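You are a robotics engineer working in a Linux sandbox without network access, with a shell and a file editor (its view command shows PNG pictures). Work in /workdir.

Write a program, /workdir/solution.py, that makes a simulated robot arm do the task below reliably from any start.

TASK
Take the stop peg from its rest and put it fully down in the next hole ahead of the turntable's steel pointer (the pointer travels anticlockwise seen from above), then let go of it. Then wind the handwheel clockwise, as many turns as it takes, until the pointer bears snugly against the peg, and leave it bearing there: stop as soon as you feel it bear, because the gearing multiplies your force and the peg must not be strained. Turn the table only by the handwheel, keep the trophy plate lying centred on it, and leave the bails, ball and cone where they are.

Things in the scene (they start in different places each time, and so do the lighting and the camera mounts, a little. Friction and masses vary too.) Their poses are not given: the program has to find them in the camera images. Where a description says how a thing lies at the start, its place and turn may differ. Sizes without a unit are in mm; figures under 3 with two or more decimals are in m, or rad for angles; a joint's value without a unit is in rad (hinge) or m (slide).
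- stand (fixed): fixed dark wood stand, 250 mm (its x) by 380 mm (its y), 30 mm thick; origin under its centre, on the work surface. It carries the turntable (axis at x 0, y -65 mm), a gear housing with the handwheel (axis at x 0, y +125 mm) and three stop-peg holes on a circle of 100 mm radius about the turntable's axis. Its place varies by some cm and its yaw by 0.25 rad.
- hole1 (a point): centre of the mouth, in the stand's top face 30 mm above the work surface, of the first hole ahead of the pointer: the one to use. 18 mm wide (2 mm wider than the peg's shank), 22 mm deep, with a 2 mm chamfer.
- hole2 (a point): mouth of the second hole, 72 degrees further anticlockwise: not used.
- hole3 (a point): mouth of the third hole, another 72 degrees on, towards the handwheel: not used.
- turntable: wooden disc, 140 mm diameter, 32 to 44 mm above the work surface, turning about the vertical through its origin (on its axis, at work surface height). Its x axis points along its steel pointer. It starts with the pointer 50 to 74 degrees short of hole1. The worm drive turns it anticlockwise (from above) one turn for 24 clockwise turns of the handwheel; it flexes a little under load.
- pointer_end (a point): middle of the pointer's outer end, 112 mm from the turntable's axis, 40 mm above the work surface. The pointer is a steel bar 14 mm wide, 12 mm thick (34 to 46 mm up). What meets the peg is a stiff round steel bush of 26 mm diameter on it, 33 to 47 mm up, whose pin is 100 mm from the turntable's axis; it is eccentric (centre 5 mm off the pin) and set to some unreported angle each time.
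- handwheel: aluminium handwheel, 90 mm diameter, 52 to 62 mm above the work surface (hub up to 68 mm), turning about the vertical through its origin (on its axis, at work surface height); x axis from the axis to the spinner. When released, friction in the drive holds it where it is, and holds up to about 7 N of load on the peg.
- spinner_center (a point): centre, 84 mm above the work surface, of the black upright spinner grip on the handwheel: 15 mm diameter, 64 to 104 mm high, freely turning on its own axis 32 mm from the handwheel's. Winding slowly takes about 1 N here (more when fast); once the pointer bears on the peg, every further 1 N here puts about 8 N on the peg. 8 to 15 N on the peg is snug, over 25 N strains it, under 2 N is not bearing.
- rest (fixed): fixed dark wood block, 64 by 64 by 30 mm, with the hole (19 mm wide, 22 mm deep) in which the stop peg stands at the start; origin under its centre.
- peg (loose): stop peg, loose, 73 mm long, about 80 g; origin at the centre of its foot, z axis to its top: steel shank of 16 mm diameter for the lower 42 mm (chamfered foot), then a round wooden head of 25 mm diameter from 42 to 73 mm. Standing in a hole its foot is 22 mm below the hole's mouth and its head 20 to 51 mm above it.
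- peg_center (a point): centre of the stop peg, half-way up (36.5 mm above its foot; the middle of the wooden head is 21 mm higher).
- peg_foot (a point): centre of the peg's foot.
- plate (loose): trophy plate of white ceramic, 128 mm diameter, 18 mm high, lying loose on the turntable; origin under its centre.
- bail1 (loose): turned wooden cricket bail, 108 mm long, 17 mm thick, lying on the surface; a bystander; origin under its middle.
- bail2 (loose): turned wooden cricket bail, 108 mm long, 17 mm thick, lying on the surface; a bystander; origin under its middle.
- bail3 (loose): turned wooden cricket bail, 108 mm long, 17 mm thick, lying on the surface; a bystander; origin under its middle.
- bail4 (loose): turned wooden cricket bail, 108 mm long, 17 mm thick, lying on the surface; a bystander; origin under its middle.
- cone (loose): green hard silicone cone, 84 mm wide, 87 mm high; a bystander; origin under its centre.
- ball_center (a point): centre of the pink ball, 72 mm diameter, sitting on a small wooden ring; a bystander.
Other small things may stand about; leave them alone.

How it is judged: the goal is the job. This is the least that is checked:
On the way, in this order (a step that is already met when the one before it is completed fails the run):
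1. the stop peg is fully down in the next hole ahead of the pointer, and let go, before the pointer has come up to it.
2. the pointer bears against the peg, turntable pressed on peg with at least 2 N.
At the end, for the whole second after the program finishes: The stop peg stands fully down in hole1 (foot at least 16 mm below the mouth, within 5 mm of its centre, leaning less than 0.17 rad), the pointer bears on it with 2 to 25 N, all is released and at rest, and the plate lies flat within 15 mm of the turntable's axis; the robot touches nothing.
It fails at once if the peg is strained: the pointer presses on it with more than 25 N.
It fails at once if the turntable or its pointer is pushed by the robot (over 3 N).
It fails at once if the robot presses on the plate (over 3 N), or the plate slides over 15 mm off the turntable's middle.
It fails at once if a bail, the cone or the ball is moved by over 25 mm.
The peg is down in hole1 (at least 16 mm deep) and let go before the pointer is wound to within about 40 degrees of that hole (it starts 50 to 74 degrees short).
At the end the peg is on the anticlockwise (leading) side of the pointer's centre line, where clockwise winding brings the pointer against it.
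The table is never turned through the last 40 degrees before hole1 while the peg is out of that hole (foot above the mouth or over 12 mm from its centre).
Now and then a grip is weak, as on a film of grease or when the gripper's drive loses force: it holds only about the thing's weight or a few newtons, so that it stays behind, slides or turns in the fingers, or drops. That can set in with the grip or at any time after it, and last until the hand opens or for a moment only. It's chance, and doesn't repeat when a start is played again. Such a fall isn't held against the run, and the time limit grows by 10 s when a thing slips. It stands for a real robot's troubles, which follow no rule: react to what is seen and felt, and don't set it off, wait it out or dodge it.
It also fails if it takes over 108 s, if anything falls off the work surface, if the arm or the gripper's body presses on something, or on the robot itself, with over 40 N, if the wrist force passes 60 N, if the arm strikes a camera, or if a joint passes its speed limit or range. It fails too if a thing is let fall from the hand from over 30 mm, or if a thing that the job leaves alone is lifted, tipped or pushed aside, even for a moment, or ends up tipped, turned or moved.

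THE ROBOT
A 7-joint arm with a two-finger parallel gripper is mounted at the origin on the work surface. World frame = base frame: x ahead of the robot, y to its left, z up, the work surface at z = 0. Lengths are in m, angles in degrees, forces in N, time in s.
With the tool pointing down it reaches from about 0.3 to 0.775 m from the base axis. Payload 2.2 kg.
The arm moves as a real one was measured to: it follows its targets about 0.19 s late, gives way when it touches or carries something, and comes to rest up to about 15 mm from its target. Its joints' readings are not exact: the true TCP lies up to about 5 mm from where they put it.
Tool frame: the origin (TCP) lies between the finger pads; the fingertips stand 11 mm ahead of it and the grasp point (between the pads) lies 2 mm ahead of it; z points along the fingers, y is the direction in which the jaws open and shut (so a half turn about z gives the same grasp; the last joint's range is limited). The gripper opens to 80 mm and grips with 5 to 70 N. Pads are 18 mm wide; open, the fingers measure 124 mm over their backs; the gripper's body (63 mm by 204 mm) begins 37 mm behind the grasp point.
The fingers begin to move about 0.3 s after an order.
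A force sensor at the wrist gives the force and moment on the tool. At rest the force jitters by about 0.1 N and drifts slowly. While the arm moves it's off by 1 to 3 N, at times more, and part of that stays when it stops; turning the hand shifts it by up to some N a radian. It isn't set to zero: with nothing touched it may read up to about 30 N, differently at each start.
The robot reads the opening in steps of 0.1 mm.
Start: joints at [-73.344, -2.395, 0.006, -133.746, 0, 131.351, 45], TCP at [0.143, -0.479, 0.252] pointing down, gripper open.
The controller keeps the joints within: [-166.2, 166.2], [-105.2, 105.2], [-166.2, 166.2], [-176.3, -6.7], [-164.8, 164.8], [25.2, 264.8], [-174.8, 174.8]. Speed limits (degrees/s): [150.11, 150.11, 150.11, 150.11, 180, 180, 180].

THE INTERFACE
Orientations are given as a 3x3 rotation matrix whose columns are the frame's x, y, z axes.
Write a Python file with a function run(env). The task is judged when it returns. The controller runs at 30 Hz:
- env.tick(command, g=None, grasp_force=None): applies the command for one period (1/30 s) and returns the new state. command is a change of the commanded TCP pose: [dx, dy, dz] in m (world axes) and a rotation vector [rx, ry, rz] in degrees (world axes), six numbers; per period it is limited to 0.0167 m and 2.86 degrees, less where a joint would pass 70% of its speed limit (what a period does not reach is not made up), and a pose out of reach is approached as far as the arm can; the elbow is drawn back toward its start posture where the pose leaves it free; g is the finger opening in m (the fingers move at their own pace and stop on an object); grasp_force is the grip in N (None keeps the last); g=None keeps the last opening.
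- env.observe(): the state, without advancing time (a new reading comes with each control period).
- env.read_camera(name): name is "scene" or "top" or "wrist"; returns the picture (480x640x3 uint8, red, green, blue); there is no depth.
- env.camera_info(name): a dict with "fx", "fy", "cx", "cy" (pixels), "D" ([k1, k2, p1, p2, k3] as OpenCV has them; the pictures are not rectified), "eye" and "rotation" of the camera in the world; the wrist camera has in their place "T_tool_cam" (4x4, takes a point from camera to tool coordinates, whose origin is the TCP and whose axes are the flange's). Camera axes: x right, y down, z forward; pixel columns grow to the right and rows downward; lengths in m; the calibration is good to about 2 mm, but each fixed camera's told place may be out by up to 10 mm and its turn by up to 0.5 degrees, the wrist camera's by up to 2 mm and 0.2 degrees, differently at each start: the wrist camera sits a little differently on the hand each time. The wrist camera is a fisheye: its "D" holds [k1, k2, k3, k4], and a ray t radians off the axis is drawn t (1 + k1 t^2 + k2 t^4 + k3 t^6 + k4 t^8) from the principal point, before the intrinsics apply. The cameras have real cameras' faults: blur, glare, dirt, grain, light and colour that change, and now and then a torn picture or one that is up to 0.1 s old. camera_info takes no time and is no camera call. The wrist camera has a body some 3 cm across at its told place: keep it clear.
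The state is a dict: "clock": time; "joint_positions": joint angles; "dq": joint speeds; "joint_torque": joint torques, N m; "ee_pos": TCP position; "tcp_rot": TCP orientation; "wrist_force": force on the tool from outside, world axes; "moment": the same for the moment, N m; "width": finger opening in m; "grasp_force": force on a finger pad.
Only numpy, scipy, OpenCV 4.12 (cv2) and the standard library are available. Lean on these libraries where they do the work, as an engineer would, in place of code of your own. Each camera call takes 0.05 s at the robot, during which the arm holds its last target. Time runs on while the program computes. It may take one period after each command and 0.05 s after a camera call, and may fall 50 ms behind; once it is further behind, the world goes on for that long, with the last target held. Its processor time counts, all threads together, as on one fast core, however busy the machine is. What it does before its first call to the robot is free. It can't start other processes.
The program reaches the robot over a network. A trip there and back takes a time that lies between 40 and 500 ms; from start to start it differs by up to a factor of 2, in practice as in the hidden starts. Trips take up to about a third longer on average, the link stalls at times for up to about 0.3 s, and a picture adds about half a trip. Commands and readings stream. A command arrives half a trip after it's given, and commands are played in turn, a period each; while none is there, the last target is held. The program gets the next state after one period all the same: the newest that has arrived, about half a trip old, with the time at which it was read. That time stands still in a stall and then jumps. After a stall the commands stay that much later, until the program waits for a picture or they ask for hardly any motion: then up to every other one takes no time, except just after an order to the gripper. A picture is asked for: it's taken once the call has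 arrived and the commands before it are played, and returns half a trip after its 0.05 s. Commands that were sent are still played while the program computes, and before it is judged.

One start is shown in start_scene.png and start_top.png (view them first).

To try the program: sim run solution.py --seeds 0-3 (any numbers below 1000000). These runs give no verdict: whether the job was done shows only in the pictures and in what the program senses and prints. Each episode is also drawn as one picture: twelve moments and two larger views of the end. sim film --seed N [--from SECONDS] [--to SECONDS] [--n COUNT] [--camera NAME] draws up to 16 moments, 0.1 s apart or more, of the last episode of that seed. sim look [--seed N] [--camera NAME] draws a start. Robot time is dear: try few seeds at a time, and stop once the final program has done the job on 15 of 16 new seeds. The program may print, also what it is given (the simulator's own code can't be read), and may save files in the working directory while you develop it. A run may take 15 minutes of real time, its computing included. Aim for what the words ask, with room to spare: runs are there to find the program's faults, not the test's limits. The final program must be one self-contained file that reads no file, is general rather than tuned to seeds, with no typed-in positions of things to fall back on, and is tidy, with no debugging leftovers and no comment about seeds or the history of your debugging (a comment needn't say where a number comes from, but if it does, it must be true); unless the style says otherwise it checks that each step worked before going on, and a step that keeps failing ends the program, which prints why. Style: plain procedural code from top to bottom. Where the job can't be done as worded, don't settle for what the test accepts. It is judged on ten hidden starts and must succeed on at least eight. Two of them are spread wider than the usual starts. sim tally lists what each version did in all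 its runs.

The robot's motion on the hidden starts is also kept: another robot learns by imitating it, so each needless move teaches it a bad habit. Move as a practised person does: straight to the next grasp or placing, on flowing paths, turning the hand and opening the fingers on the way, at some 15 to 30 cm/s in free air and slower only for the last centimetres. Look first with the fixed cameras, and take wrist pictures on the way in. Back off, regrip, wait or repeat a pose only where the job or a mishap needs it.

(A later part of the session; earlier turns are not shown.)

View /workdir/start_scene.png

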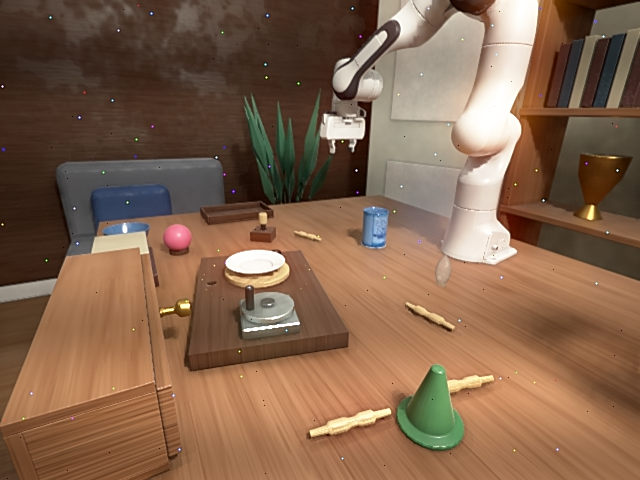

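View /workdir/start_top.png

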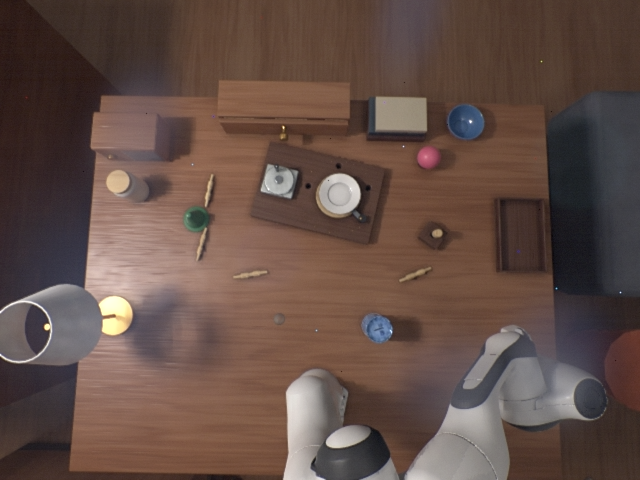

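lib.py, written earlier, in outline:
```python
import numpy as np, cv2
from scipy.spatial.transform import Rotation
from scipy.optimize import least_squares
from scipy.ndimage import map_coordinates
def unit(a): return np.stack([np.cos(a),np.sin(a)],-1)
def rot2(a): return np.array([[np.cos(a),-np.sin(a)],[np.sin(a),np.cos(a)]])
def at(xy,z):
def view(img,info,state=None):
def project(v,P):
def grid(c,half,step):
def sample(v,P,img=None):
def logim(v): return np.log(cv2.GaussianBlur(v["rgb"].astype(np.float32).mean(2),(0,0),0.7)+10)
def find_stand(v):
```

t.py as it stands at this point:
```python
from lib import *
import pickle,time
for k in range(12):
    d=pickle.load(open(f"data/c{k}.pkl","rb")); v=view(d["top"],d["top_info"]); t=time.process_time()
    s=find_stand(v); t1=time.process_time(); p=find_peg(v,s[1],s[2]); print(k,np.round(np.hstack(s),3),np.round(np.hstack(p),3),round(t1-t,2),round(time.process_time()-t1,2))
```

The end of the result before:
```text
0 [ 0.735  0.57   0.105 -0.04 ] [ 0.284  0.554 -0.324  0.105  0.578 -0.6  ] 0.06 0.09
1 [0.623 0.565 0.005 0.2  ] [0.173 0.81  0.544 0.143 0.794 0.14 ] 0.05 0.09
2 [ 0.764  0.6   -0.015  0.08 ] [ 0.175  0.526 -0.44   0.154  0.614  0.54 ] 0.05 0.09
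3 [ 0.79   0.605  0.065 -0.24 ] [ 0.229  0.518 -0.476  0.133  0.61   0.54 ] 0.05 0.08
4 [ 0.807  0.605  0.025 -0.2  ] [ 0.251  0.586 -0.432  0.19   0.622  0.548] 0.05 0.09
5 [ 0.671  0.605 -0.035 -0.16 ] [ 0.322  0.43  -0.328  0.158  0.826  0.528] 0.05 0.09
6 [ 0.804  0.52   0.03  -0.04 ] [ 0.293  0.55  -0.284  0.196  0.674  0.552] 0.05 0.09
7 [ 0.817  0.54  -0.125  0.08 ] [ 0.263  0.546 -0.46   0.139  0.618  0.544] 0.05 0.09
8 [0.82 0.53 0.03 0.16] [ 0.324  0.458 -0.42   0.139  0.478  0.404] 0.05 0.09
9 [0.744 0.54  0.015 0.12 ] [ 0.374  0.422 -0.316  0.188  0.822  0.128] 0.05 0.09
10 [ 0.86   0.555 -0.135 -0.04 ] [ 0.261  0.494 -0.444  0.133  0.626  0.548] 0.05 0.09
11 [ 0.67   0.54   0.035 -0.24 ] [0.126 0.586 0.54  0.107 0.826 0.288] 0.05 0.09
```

```bash
cd /workdir; cat >> lib.py <<'E'
def peg_score(v,xy):
    L=np.log(cv2.GaussianBlur(v["rgb"][...,:2].astype(np.float32).mean(2),(0,0),0.7)+10)
    near=np.arctan2(*(v["eye"][:2]-xy).T[::-1])[:,None]
    ring=lambda r,deg,z: sample(v,at(xy[:,None]+r*unit(near+np.radians(deg)),z),L)
    head=np.hstack([ring(.005,[0,90,180,270],.072),ring(0,[0],.062)]).mean(1)
    block=ring(.024,np.arange(-100,101,25),.029)
    table=ring(.056,np.arange(-135,136,22.5),0)
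    b=np.sort(block,1)[:,-3:].mean(1)
    return np.minimum(head-b,1.5*(np.percentile(table,30,axis=1)-block.mean(1)))
def find_peg(top,scene,stand,yaw):
    G=grid((.5,0),(.3,.62),.004); m=sample(top,at(G,.072),logim(top))
    blob=cv2.GaussianBlur(m,(0,0),1.5)-cv2.GaussianBlur(m,(0,0),5)
    blob[(abs((G-stand)@rot2(yaw))<(.145,.21)).all(-1)]=-1
    blob[blob<cv2.dilate(blob,np.ones((7,7)))]=-1
    c=G.reshape(-1,2)[np.argsort(-blob,axis=None)[:40]]
    a=peg_score(top,(c[:,None]+grid((0,0),.004,.002).reshape(-1,2)).reshape(-1,2)).reshape(len(c),-1).max(1)
    b=peg_score(scene,(c[:,None]+grid((0,0),.028,.004).reshape(-1,2)).reshape(-1,2)).reshape(len(c),-1).max(1)
    s=a+.5*b; o=np.argsort(-s)
    return [np.r_[c[i],a[i],b[i],i] for i in o[:2]]
E
cat > t.py <<'E'
from lib import *
import pickle,time
np.set_printoptions(suppress=True,linewidth=200)
for k in range(12):
    d=pickle.load(open(f"data/c{k}.pkl","rb")); v=view(d["top"],d["top_info"]); t=time.process_time()
    s=find_stand(v); t1=time.process_time(); p=find_peg(v,view(d["scene"],d["scene_info"]),s[1],s[2]); print(k,np.round(np.hstack(s),3),np.round(np.hstack(p),3),round(t1-t,2),round(time.process_time()-t1,2))
E
python3 t.py
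```

```text
0 [ 0.735  0.57   0.105 -0.04 ] [ 0.548 -0.312  0.692  0.782  0.     0.732 -0.316  0.061  0.766  3.   ] 0.08 0.07
1 [0.623 0.565 0.005 0.2  ] [ 0.58  -0.304  0.549  0.773  1.     0.8   -0.168  0.464  0.418 27.   ] 0.05 0.07
2 [ 0.764  0.6   -0.015  0.08 ] [ 0.524 -0.424  0.427  0.439  0.     0.504  0.456  0.213  0.526 25.   ] 0.05 0.07
3 [ 0.79   0.605  0.065 -0.24 ] [ 0.512 -0.46   0.624  0.658  0.     0.72  -0.316  0.101  0.853  2.   ] 0.05 0.07
4 [ 0.807  0.605  0.025 -0.2  ] [ 0.58  -0.416  0.696  0.478  0.     0.508  0.384  0.254  0.411 10.   ] 0.05 0.07
5 [ 0.671  0.605 -0.035 -0.16 ] [ 0.432 -0.316  0.67   0.989  1.     0.468 -0.244  0.055  0.787 37.   ] 0.05 0.07
6 [ 0.804  0.52   0.03  -0.04 ] [ 0.544 -0.276  0.643  0.41   0.     0.724 -0.324  0.048  0.639  3.   ] 0.05 0.07
7 [ 0.817  0.54  -0.125  0.08 ] [ 0.54  -0.44   0.502  0.592  0.     0.568  0.32   0.258  0.359  3.   ] 0.05 0.07
8 [0.82 0.53 0.03 0.16] [ 0.456 -0.404  0.774  0.933  0.     0.728 -0.324  0.121  0.816  3.   ] 0.05 0.07
9 [0.744 0.54  0.015 0.12 ] [ 0.42  -0.304  0.658  0.9    0.     0.456 -0.22  -0.144  1.079 31.   ] 0.06 0.1
10 [ 0.86   0.555 -0.135 -0.04 ] [ 0.488 -0.428  0.732  1.008  0.     0.756 -0.272 -0.01   0.918 16.   ] 0.05 0.07
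11 [ 0.67   0.54   0.035 -0.24 ] [ 0.588 -0.34   0.263  0.72   0.     0.752 -0.26  -0.048  0.975 18.   ] 0.07 0.1
```

```bash
cd /workdir; cat > body.py <<'E'
import pickle,os
def run(env):
    log=[]; pics=[]
    s=env.observe(); cmd=[s["ee_pos"].copy(),Rotation.from_matrix(s["tcp_rot"])]
    def step(p,R,g=None):
        s=env.tick(np.r_[p-cmd[0],(R*cmd[1].inv()).as_rotvec(degrees=True)],g); cmd[:]=p.copy(),R
        log.append(dict(s,cmd=p.copy(),cmdR=R.as_matrix())); return s
    def down(yaw): return Rotation.from_euler("xz",[np.pi,yaw])
    def move(p,yaw,T,g=None,lift=0):
        p0,R0=cmd; r=(down(yaw)*R0.inv()).as_rotvec(); n=int(T*30)
        for i in range(1,n+1):
            t=i/n; u=t**3*(10-15*t+6*t*t)
            step(p0+(p-p0)*u+[0,0,lift*4*u*(1-u)],Rotation.from_rotvec(r*u)*R0,g)
    def hold(T):
        for i in range(int(T*30)): step(*cmd)
    def pic(n="wrist"):
        a=env.observe(); im=env.read_camera(n); b=env.observe(); pics.append(dict(im=im,info=env.camera_info(n),s=b,before=a,k=len(log))); return view(im,env.camera_info(n),b)
    top=pic("top"); scene=pic("scene")
    _,c,yaw=find_stand(top); peg=find_peg(top,scene,c,yaw)[0][:2]
    hy=yaw-np.pi/3; hole=c+rot2(yaw)@((0,-.065)+.1*unit(-np.pi/3)); wheel=c+rot2(yaw)@(0,.125)
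    move(np.r_[peg,.135],hy,2,.06); pic(); hold(.8); pic()
    move(np.r_[hole,.125],hy,1.5,lift=.02); pic(); hold(.8); pic()
    move(np.r_[wheel,.15],hy,1.5,lift=.02); pic(); hold(.8); pic()
    move(np.r_[wheel+(.032,0),.15],hy,.6); a=0
    for w,T in ((2.5,7.6),(1.0,6.3),(.4,4)):
        for i in range(int(T*30)):
            a-=w/30; step(np.r_[wheel+.032*unit(a),.15],cmd[1])
    hold(1); pic("top"); pic("scene")
    pickle.dump(dict(log=log,pics=pics,c=c,yaw=yaw,peg=peg),open(f"/workdir/data/e{len([f for f in os.listdir('/workdir/data') if f[0]=='e'])}.pkl","wb"))
E
cat lib.py body.py > ex.py; sim run ex.py --seeds 0-1; python3 -c "import matplotlib; print(matplotlib.__version__)"
```

```text
seed 0: ran (30.92 s, 0.07 s of it while the program computed)
  peaks (forces smoothed over 0.04 s; joint_speed as a share of its limit): {'wrist_N': 1.25, 'joint_speed': 0.23}
seed 1: ran (31.55 s, 0.07 s of it while the program computed)
  peaks (forces smoothed over 0.04 s; joint_speed as a share of its limit): {'wrist_N': 1.29, 'joint_speed': 0.26}
seed 0 drawn, picture: /workdir/pics/film_14_0.png
seed 1 drawn, picture: /workdir/pics/film_14_1.png
2 run
Traceback (most recent call last):
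  File "<string>", line 1, in <module>
    import matplotlib; print(matplotlib.__version__)
    ^^^^^^^^^^^^^^^^^
ModuleNotFoundError: No module named 'matplotlib'
```

```bash
cd /workdir; cat > plot.py <<'E'
import numpy as np,cv2
COL=[(0,0,220),(0,150,0),(220,0,0),(0,140,220),(180,0,180),(160,160,0),(0,0,0)]
def plot(fn,panels,W=1700,H=230):
    out=[]
    for title,x,Y in panels:
        Y=np.asarray(Y,float).reshape(len(x),-1); x=np.asarray(x,float); im=np.full((H,W,3),255,np.uint8)
        lo,hi=np.nanmin(Y),np.nanmax(Y)+1e-9; x0,x1=x.min(),x.max()
        fx=lambda v:60+(v-x0)/(x1-x0)*(W-70); fy=lambda v:H-18-(v-lo)/(hi-lo)*(H-30)
        def ticks(a,b,n):
            s=10**np.floor(np.log10((b-a)/n)); s*=min([m for m in (1,2,5,10) if (b-a)/(s*m)<=n]); return np.arange(np.ceil(a/s)*s,b,s)
        for t in ticks(lo,hi,9): cv2.line(im,(60,int(fy(t))),(W,int(fy(t))),(220,)*3); cv2.putText(im,f"{t:.4g}" if abs(t)>1e-9 else "0",(2,int(fy(t))+4),0,.4,(0,0,0))
        for t in ticks(x0,x1,32): cv2.line(im,(int(fx(t)),0),(int(fx(t)),H-15),(220,)*3); cv2.putText(im,f"{t:.4g}",(int(fx(t))-8,H-3),0,.4,(0,0,0))
        for j in range(Y.shape[1]):
            ok=np.isfinite(Y[:,j]); cv2.polylines(im,[np.c_[fx(x[ok]),fy(Y[ok,j])].astype(np.int32)],False,COL[j%7],1,cv2.LINE_AA)
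        cv2.putText(im,title,(70,14),0,.5,(0,0,0)); out.append(im)
    cv2.imwrite(fn,np.vstack(out))
E
cat > a.py <<'E'
import pickle,sys
from lib import *
from plot import plot
for k in (0,1):
    d=pickle.load(open(f"data/e{k}.pkl","rb")); L=d["log"]; g=lambda n:np.array([s[n] for s in L]); t=g("clock")
    re=(Rotation.from_matrix(g("tcp_rot"))*Rotation.from_matrix(g("cmdR")).inv()).as_rotvec(degrees=True)
    plot(f"pics/p{k}.png",[("pos-cmd mm",t,np.clip((g("ee_pos")-g("cmd"))*1e3,-30,30)),("rot err",t,np.clip(re,-3,3)),("F",t,g("wrist_force")-L[0]["wrist_force"]),("M",t,g("moment")-L[0]["moment"]),("dq",t,np.clip(g("dq"),-12,12)),("pos",t[300:],(g("ee_pos")[300:]-g("ee_pos")[300:].mean(0))*1e3)])
    for p in d["pics"]: print(p["before"]["clock"],p["s"]["clock"],L[min(p["k"],len(L)-1)]["clock"],p["s"]["ee_pos"].round(4))
    ims=[p["im"][:,:,::-1] for p in d["pics"]]
    cv2.imwrite(f"pics/w{k}.png",np.vstack([np.hstack(ims[3:8:2]),np.hstack([ims[2],ims[8],ims[9]])]))
E
python3 a.py
```

View /workdir/pics/p0.png

View /workdir/pics/p1.png

View /workdir/pics/w0.png

View /workdir/pics/w1.png

```text
0.0 0.175 0.5333 [ 0.1432 -0.4785  0.2515]
0.175 0.4167 0.5333 [ 0.1432 -0.4785  0.2515]
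2.5 2.7833 2.7917 [ 0.5443 -0.3068  0.1329]
3.5833 3.85 3.875 [ 0.5445 -0.3114  0.1324]
5.35 5.6167 5.65 [ 0.606  -0.0449  0.1256]
6.4 6.6917 6.7083 [ 0.6063 -0.0498  0.1246]
8.1917 8.4833 8.5 [0.5684 0.2298 0.149 ]
9.2667 9.5833 9.6167 [0.5714 0.2259 0.1481]
29.0667 29.3333 29.0667 [0.5717 0.1957 0.144 ]
29.3333 29.5333 29.0667 [0.5717 0.1957 0.144 ]
0.0 0.2167 0.5833 [ 0.1432 -0.4786  0.2515]
0.2167 0.4833 0.5833 [ 0.1432 -0.4786  0.2515]
2.5667 2.9 2.925 [ 0.5763 -0.2991  0.1327]
3.6917 4.0417 4.0667 [ 0.5767 -0.3033  0.1324]
5.525 5.875 5.9083 [ 0.6364 -0.1316  0.1245]
6.6583 7.0083 7.0417 [ 0.6372 -0.1339  0.1245]
8.5167 8.875 8.9 [0.5416 0.1285 0.1439]
9.6917 10.0417 10.075 [0.5424 0.1257 0.1441]
29.5333 29.8583 29.5333 [0.536  0.0953 0.1444]
29.8583 30.1667 29.5333 [0.536  0.0953 0.1444]
```

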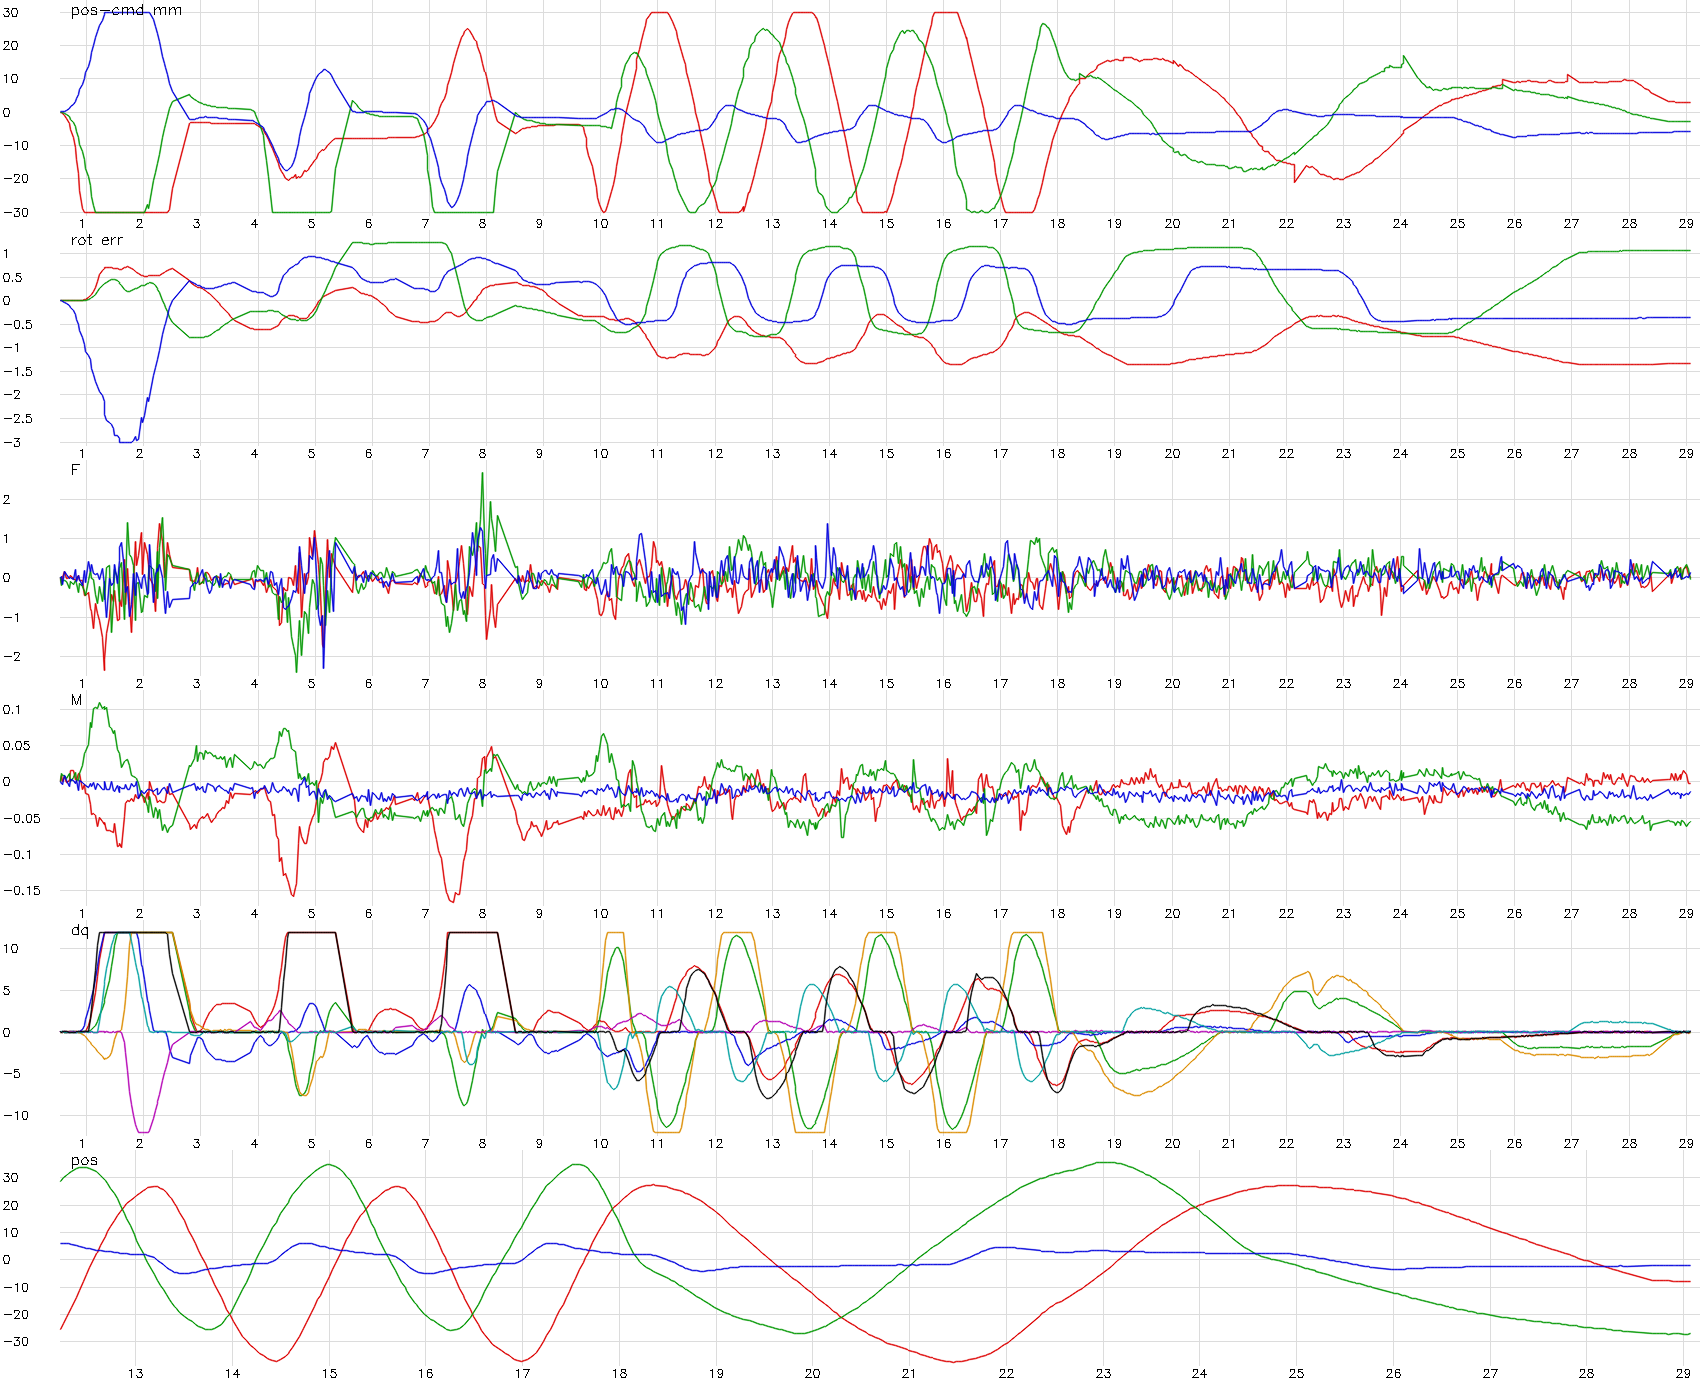

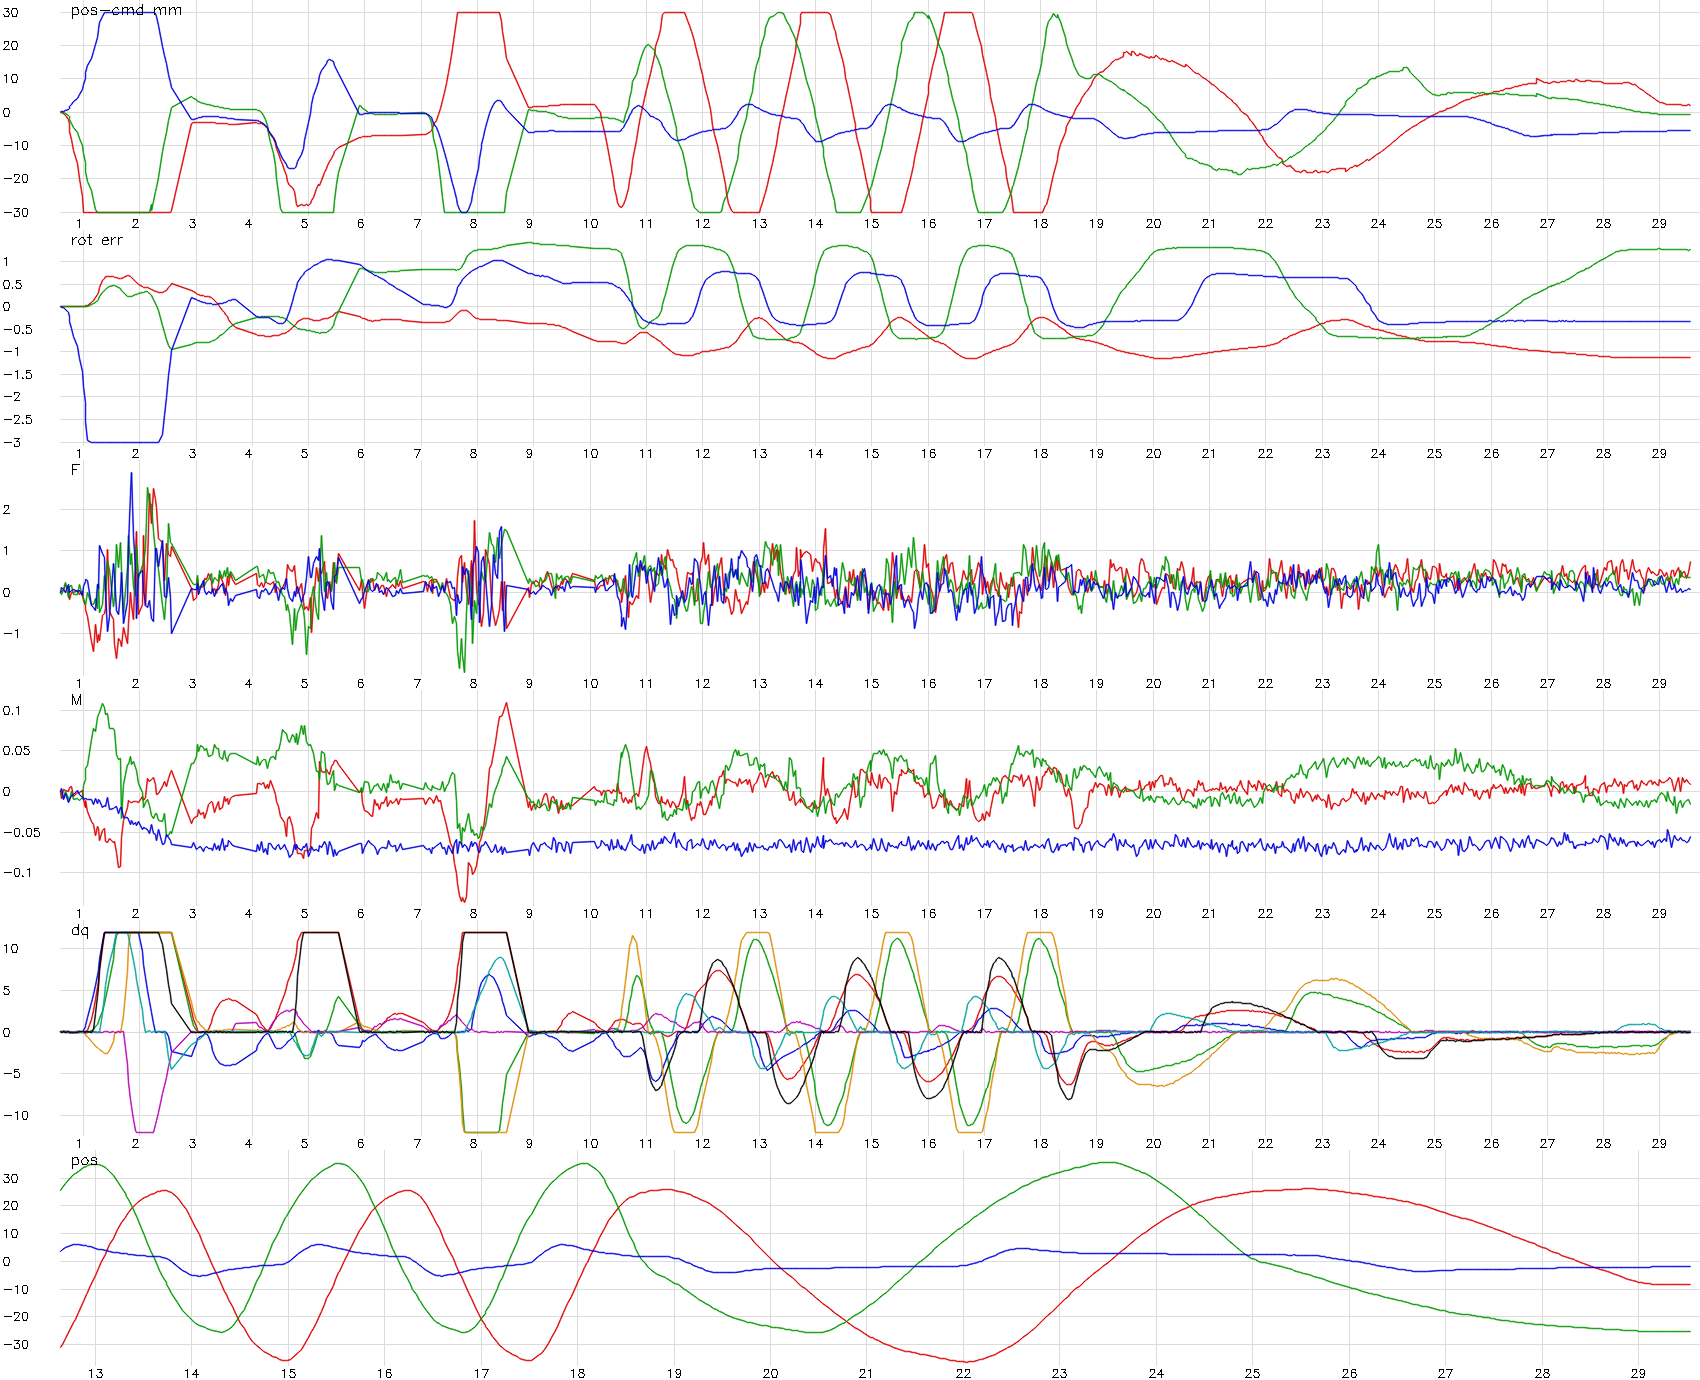

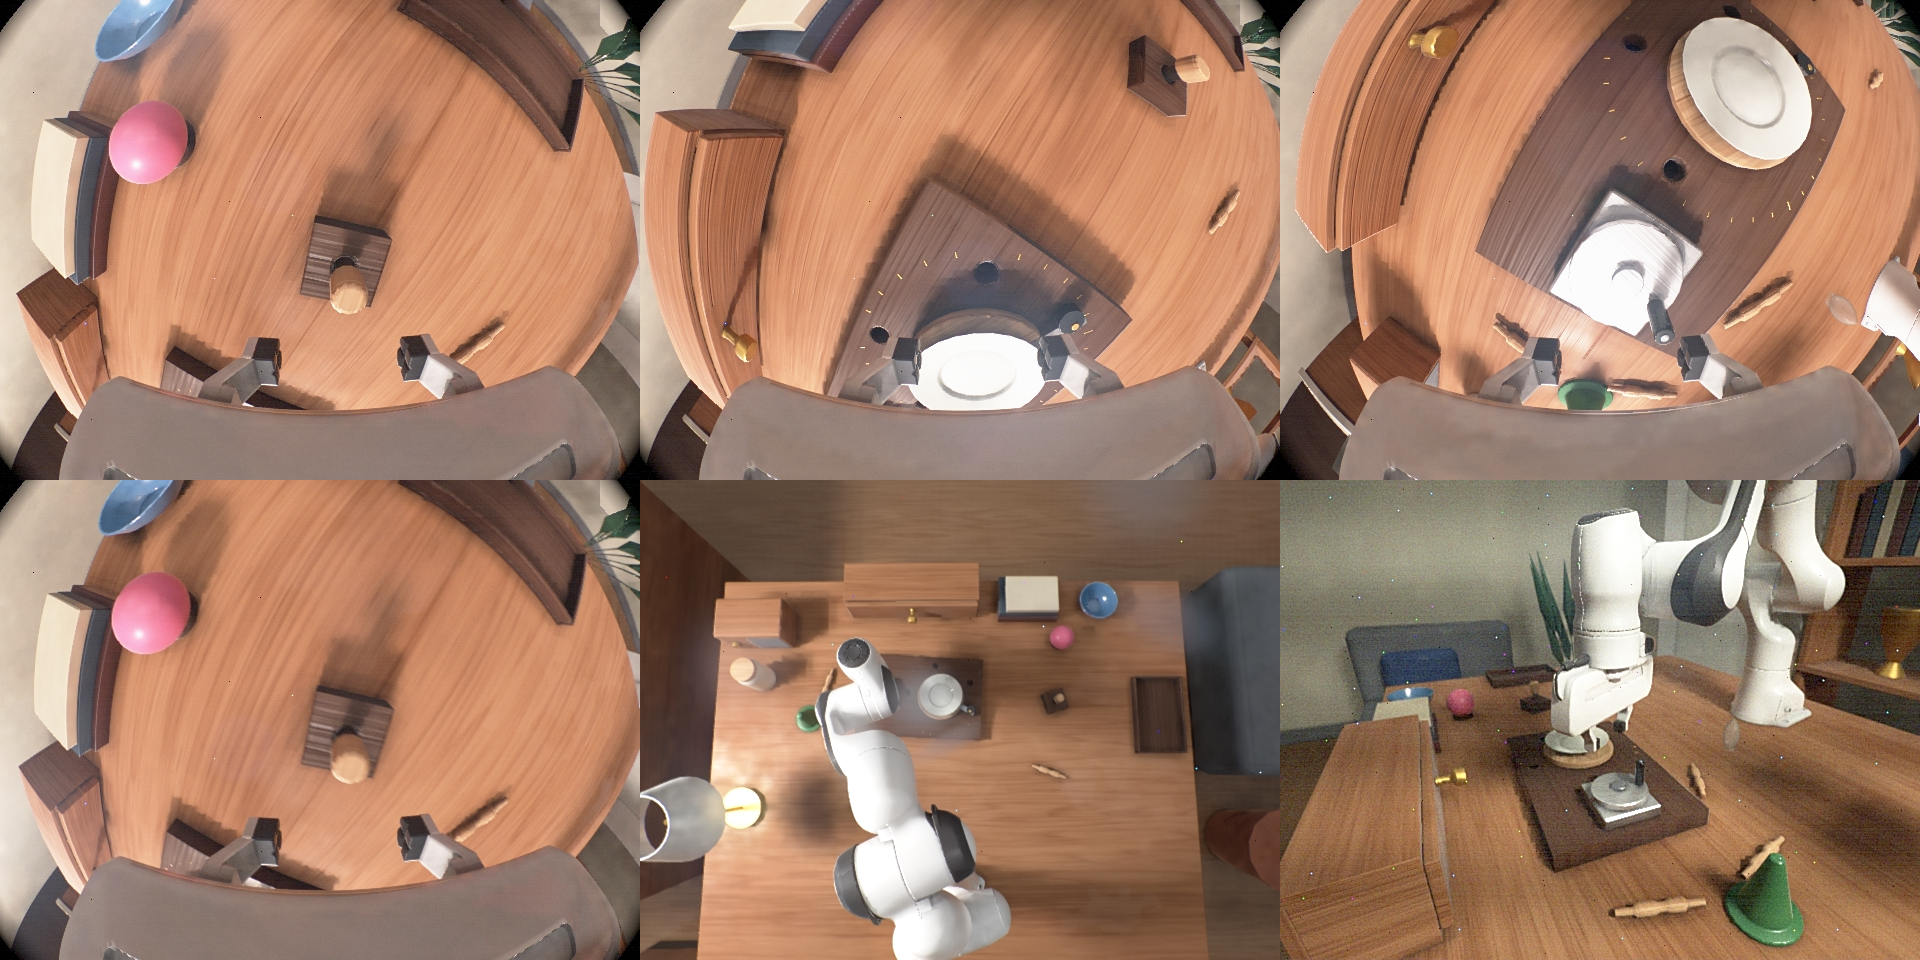

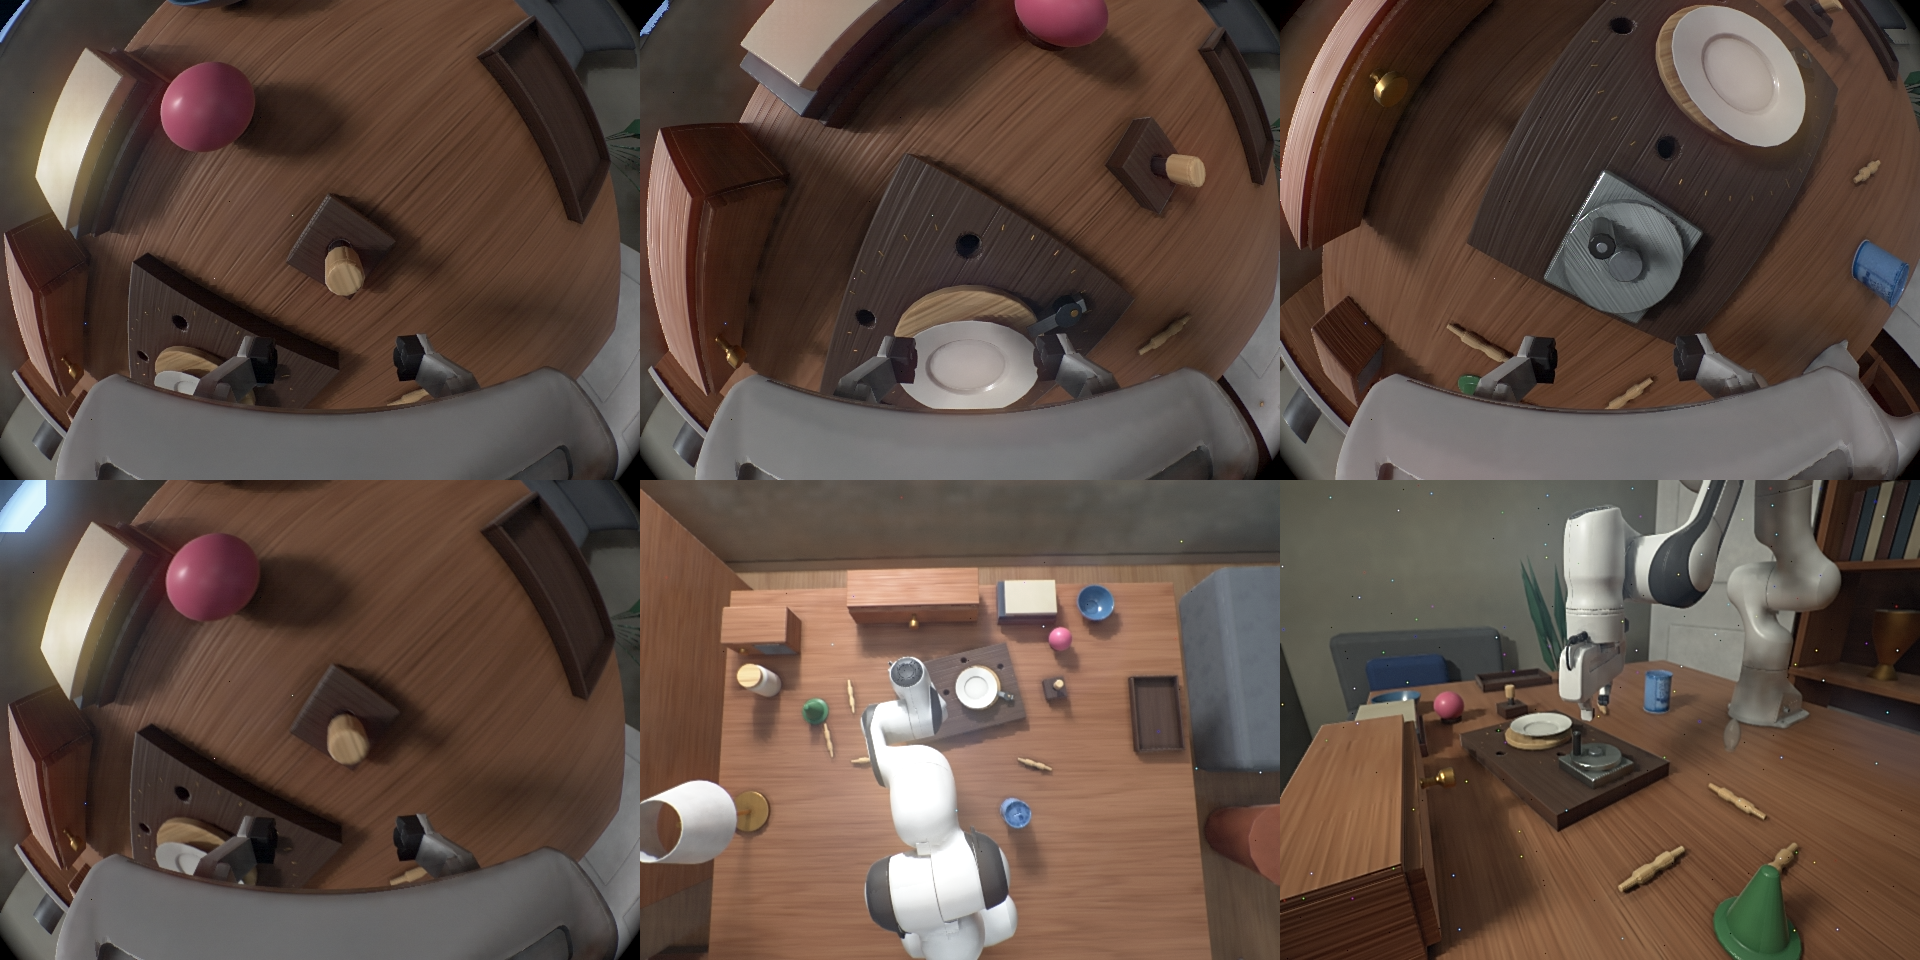

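```bash
cd /workdir; cat >> lib.py <<'E'
DH=[(0,.333,0),(0,0,-1),(0,.316,1),(.0825,0,1),(-.0825,.384,-1),(0,0,1),(.088,0,1)]
def fk(q):
    R=np.eye(3);p=np.zeros(3);ax=[];o=[]
    for (a,d,s),t in zip(DH,q):
        c=1-abs(s); p=p+R[:,0]*a; R=R@np.array([[1,0,0],[0,c,-s],[0,s,c]]); p=p+R[:,2]*d
        R=R@np.array([[np.cos(t),-np.sin(t),0],[np.sin(t),np.cos(t),0],[0,0,1]]); ax.append(R[:,2]);o.append(p)
    p=p+R[:,2]*.2104; ax=np.array(ax)
    return p,R@Rotation.from_euler("z",-np.pi/4).as_matrix(),np.vstack([np.cross(ax,p-np.array(o)).T,ax.T])
E
cat > a.py <<'E'
import pickle,sys
from lib import *
from plot import plot
np.set_printoptions(suppress=True,precision=4,linewidth=200)
for k in (0,1):
    d=pickle.load(open(f"data/e{k}.pkl","rb")); L=d["log"]; g=lambda n:np.array([s[n] for s in L]); t=g("clock")
    q=np.radians(g("joint_positions")); F=[fk(x) for x in q]
    print(np.abs(np.array([f[0] for f in F])-g("ee_pos")).max(0), np.abs(F[100][1]-L[100]["tcp_rot"]).max())
    print(np.unique(np.round(np.diff(t),3),return_counts=True))
    n=len(L); cmd=g("cmd"); lag=10+k*1.3
    ci=np.stack([np.interp(np.arange(n)-lag,np.arange(n),cmd[:,j]) for j in range(3)],1)
    e=np.c_[ci-g("ee_pos"),(Rotation.from_matrix(g("cmdR"))*Rotation.from_matrix(g("tcp_rot")).inv()).as_rotvec()]
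    eq=np.degrees([np.linalg.pinv(f[2])@x for f,x in zip(F,e)]); dq=g("dq")
    s=slice(70,None)
    plot(f"pics/p{k}.png",[("e mm",t[s],np.clip(e[s,:3]*1e3,-12,12))]+[(f"j{j+1} err, dq/10",t[s],np.clip(np.c_[eq[s,j],dq[s,j]/10],-1.3,1.3)) for j in range(7)],H=180)
    print(g("joint_positions")[::60])
E
python3 a.py
```

View /workdir/pics/p0.png

```text
[0.     0.0001 0.0022] 1.0199337711624956e-06
(array([0.   , 0.008, 0.017, 0.025, 0.033, 0.042, 0.05 , 0.058, 0.067, 0.075, 0.083, 0.108, 0.2  , 0.217, 0.233, 0.267, 0.292, 0.3  , 0.308, 0.35 ]), array([ 35,  22,  53, 115, 404,  74,  57,  21,  11,   1,   1,   1,   2,   1,   1,   1,   2,   1,   2,   1]))
[[ -73.3454   -2.3666    0.0068 -133.8025    0.0013  131.343    44.9991]
 [ -40.5072   28.2369   11.4968 -110.936    -7.0814  138.9253   81.8271]
 [ -20.8773   25.7199    8.8741 -113.296    -5.7602  138.6111   97.8402]
 [  -2.8742   25.231     6.6818 -113.8723   -4.7511  138.9749  113.2406]
 [  15.9522   26.2471    5.4942 -110.3952   -4.4655  136.9251  131.6751]
 [  21.5202   23.482     3.1452 -114.546    -2.7811  138.1715  132.96  ]
 [  20.7444   22.2507    1.3698 -117.4205   -1.7477  138.1801  129.8892]
 [  18.8639   25.7446    0.1377 -112.1055   -1.4426  136.3869  127.7221]
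 [  20.2436   29.187     0.09   -105.7917   -1.3824  135.3511  129.0951]
 [  19.7314   23.0734    0.0798 -116.2264   -1.2926  137.8109  127.6807]
 [  23.6519   23.4445    0.739  -114.8634   -1.2738  138.3331  131.909 ]
 [  21.852    29.2424    0.0164 -105.6124   -1.2712  135.2301  130.4988]
 [  19.5089   28.7381   -0.1785 -107.1779   -1.2292  135.2282  127.8968]
 [  19.2422   25.0521   -0.1784 -112.9678   -1.2286  136.5671  127.6419]]
[0.0001 0.     0.0022] 8.70662098417796e-07
(array([0.   , 0.008, 0.017, 0.025, 0.033, 0.042, 0.05 , 0.058, 0.067, 0.075, 0.083, 0.092, 0.15 , 0.358, 0.375, 0.383]), array([ 18,  27,  43, 101, 458,  68,  35,  25,  11,   8,   4,   1,   1,   1,   1,   4]))
[[ -73.3431   -2.3661    0.0049 -133.8042    0.0005  131.3427   44.9968]
 [ -38.6522   31.8881   12.0241 -104.8901   -8.1433  136.4784   70.8039]
 [ -24.7714   31.0784    8.0731 -104.0555   -6.0337  135.3518   78.9183]
 [ -10.7777   28.7046    5.0404 -108.2647   -3.9993  135.6017   89.2759]
 [   7.0136   17.8431    5.9025 -124.3866   -3.8171  141.0311  108.9108]
 [  12.3438   13.6716    3.5768 -130.2317   -2.369   143.2973  110.5287]
 [  11.0656   13.6142    1.4445 -131.0966   -1.6984  143.1955  106.6976]
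 [  10.1362   17.9586   -0.0027 -124.9333   -1.4562  141.4809  105.1973]
 [  12.0088   20.0496    0.1592 -120.8515   -1.4253  141.3868  107.2727]
 [  10.6172   14.7771   -0.0487 -129.4156   -1.3366  142.6881  105.1601]
 [  14.8922   14.1931    1.1499 -129.3683   -1.3312  143.3984  109.9708]
 [  13.2205   20.0654   -0.0955 -120.7412   -1.3312  141.313   108.076 ]
 [  11.0555   20.0073   -0.3673 -121.6717   -1.2512  141.2813  105.5451]
 [  10.6002   16.7107   -0.366  -126.3864   -1.251   141.6326  105.1106]]
```

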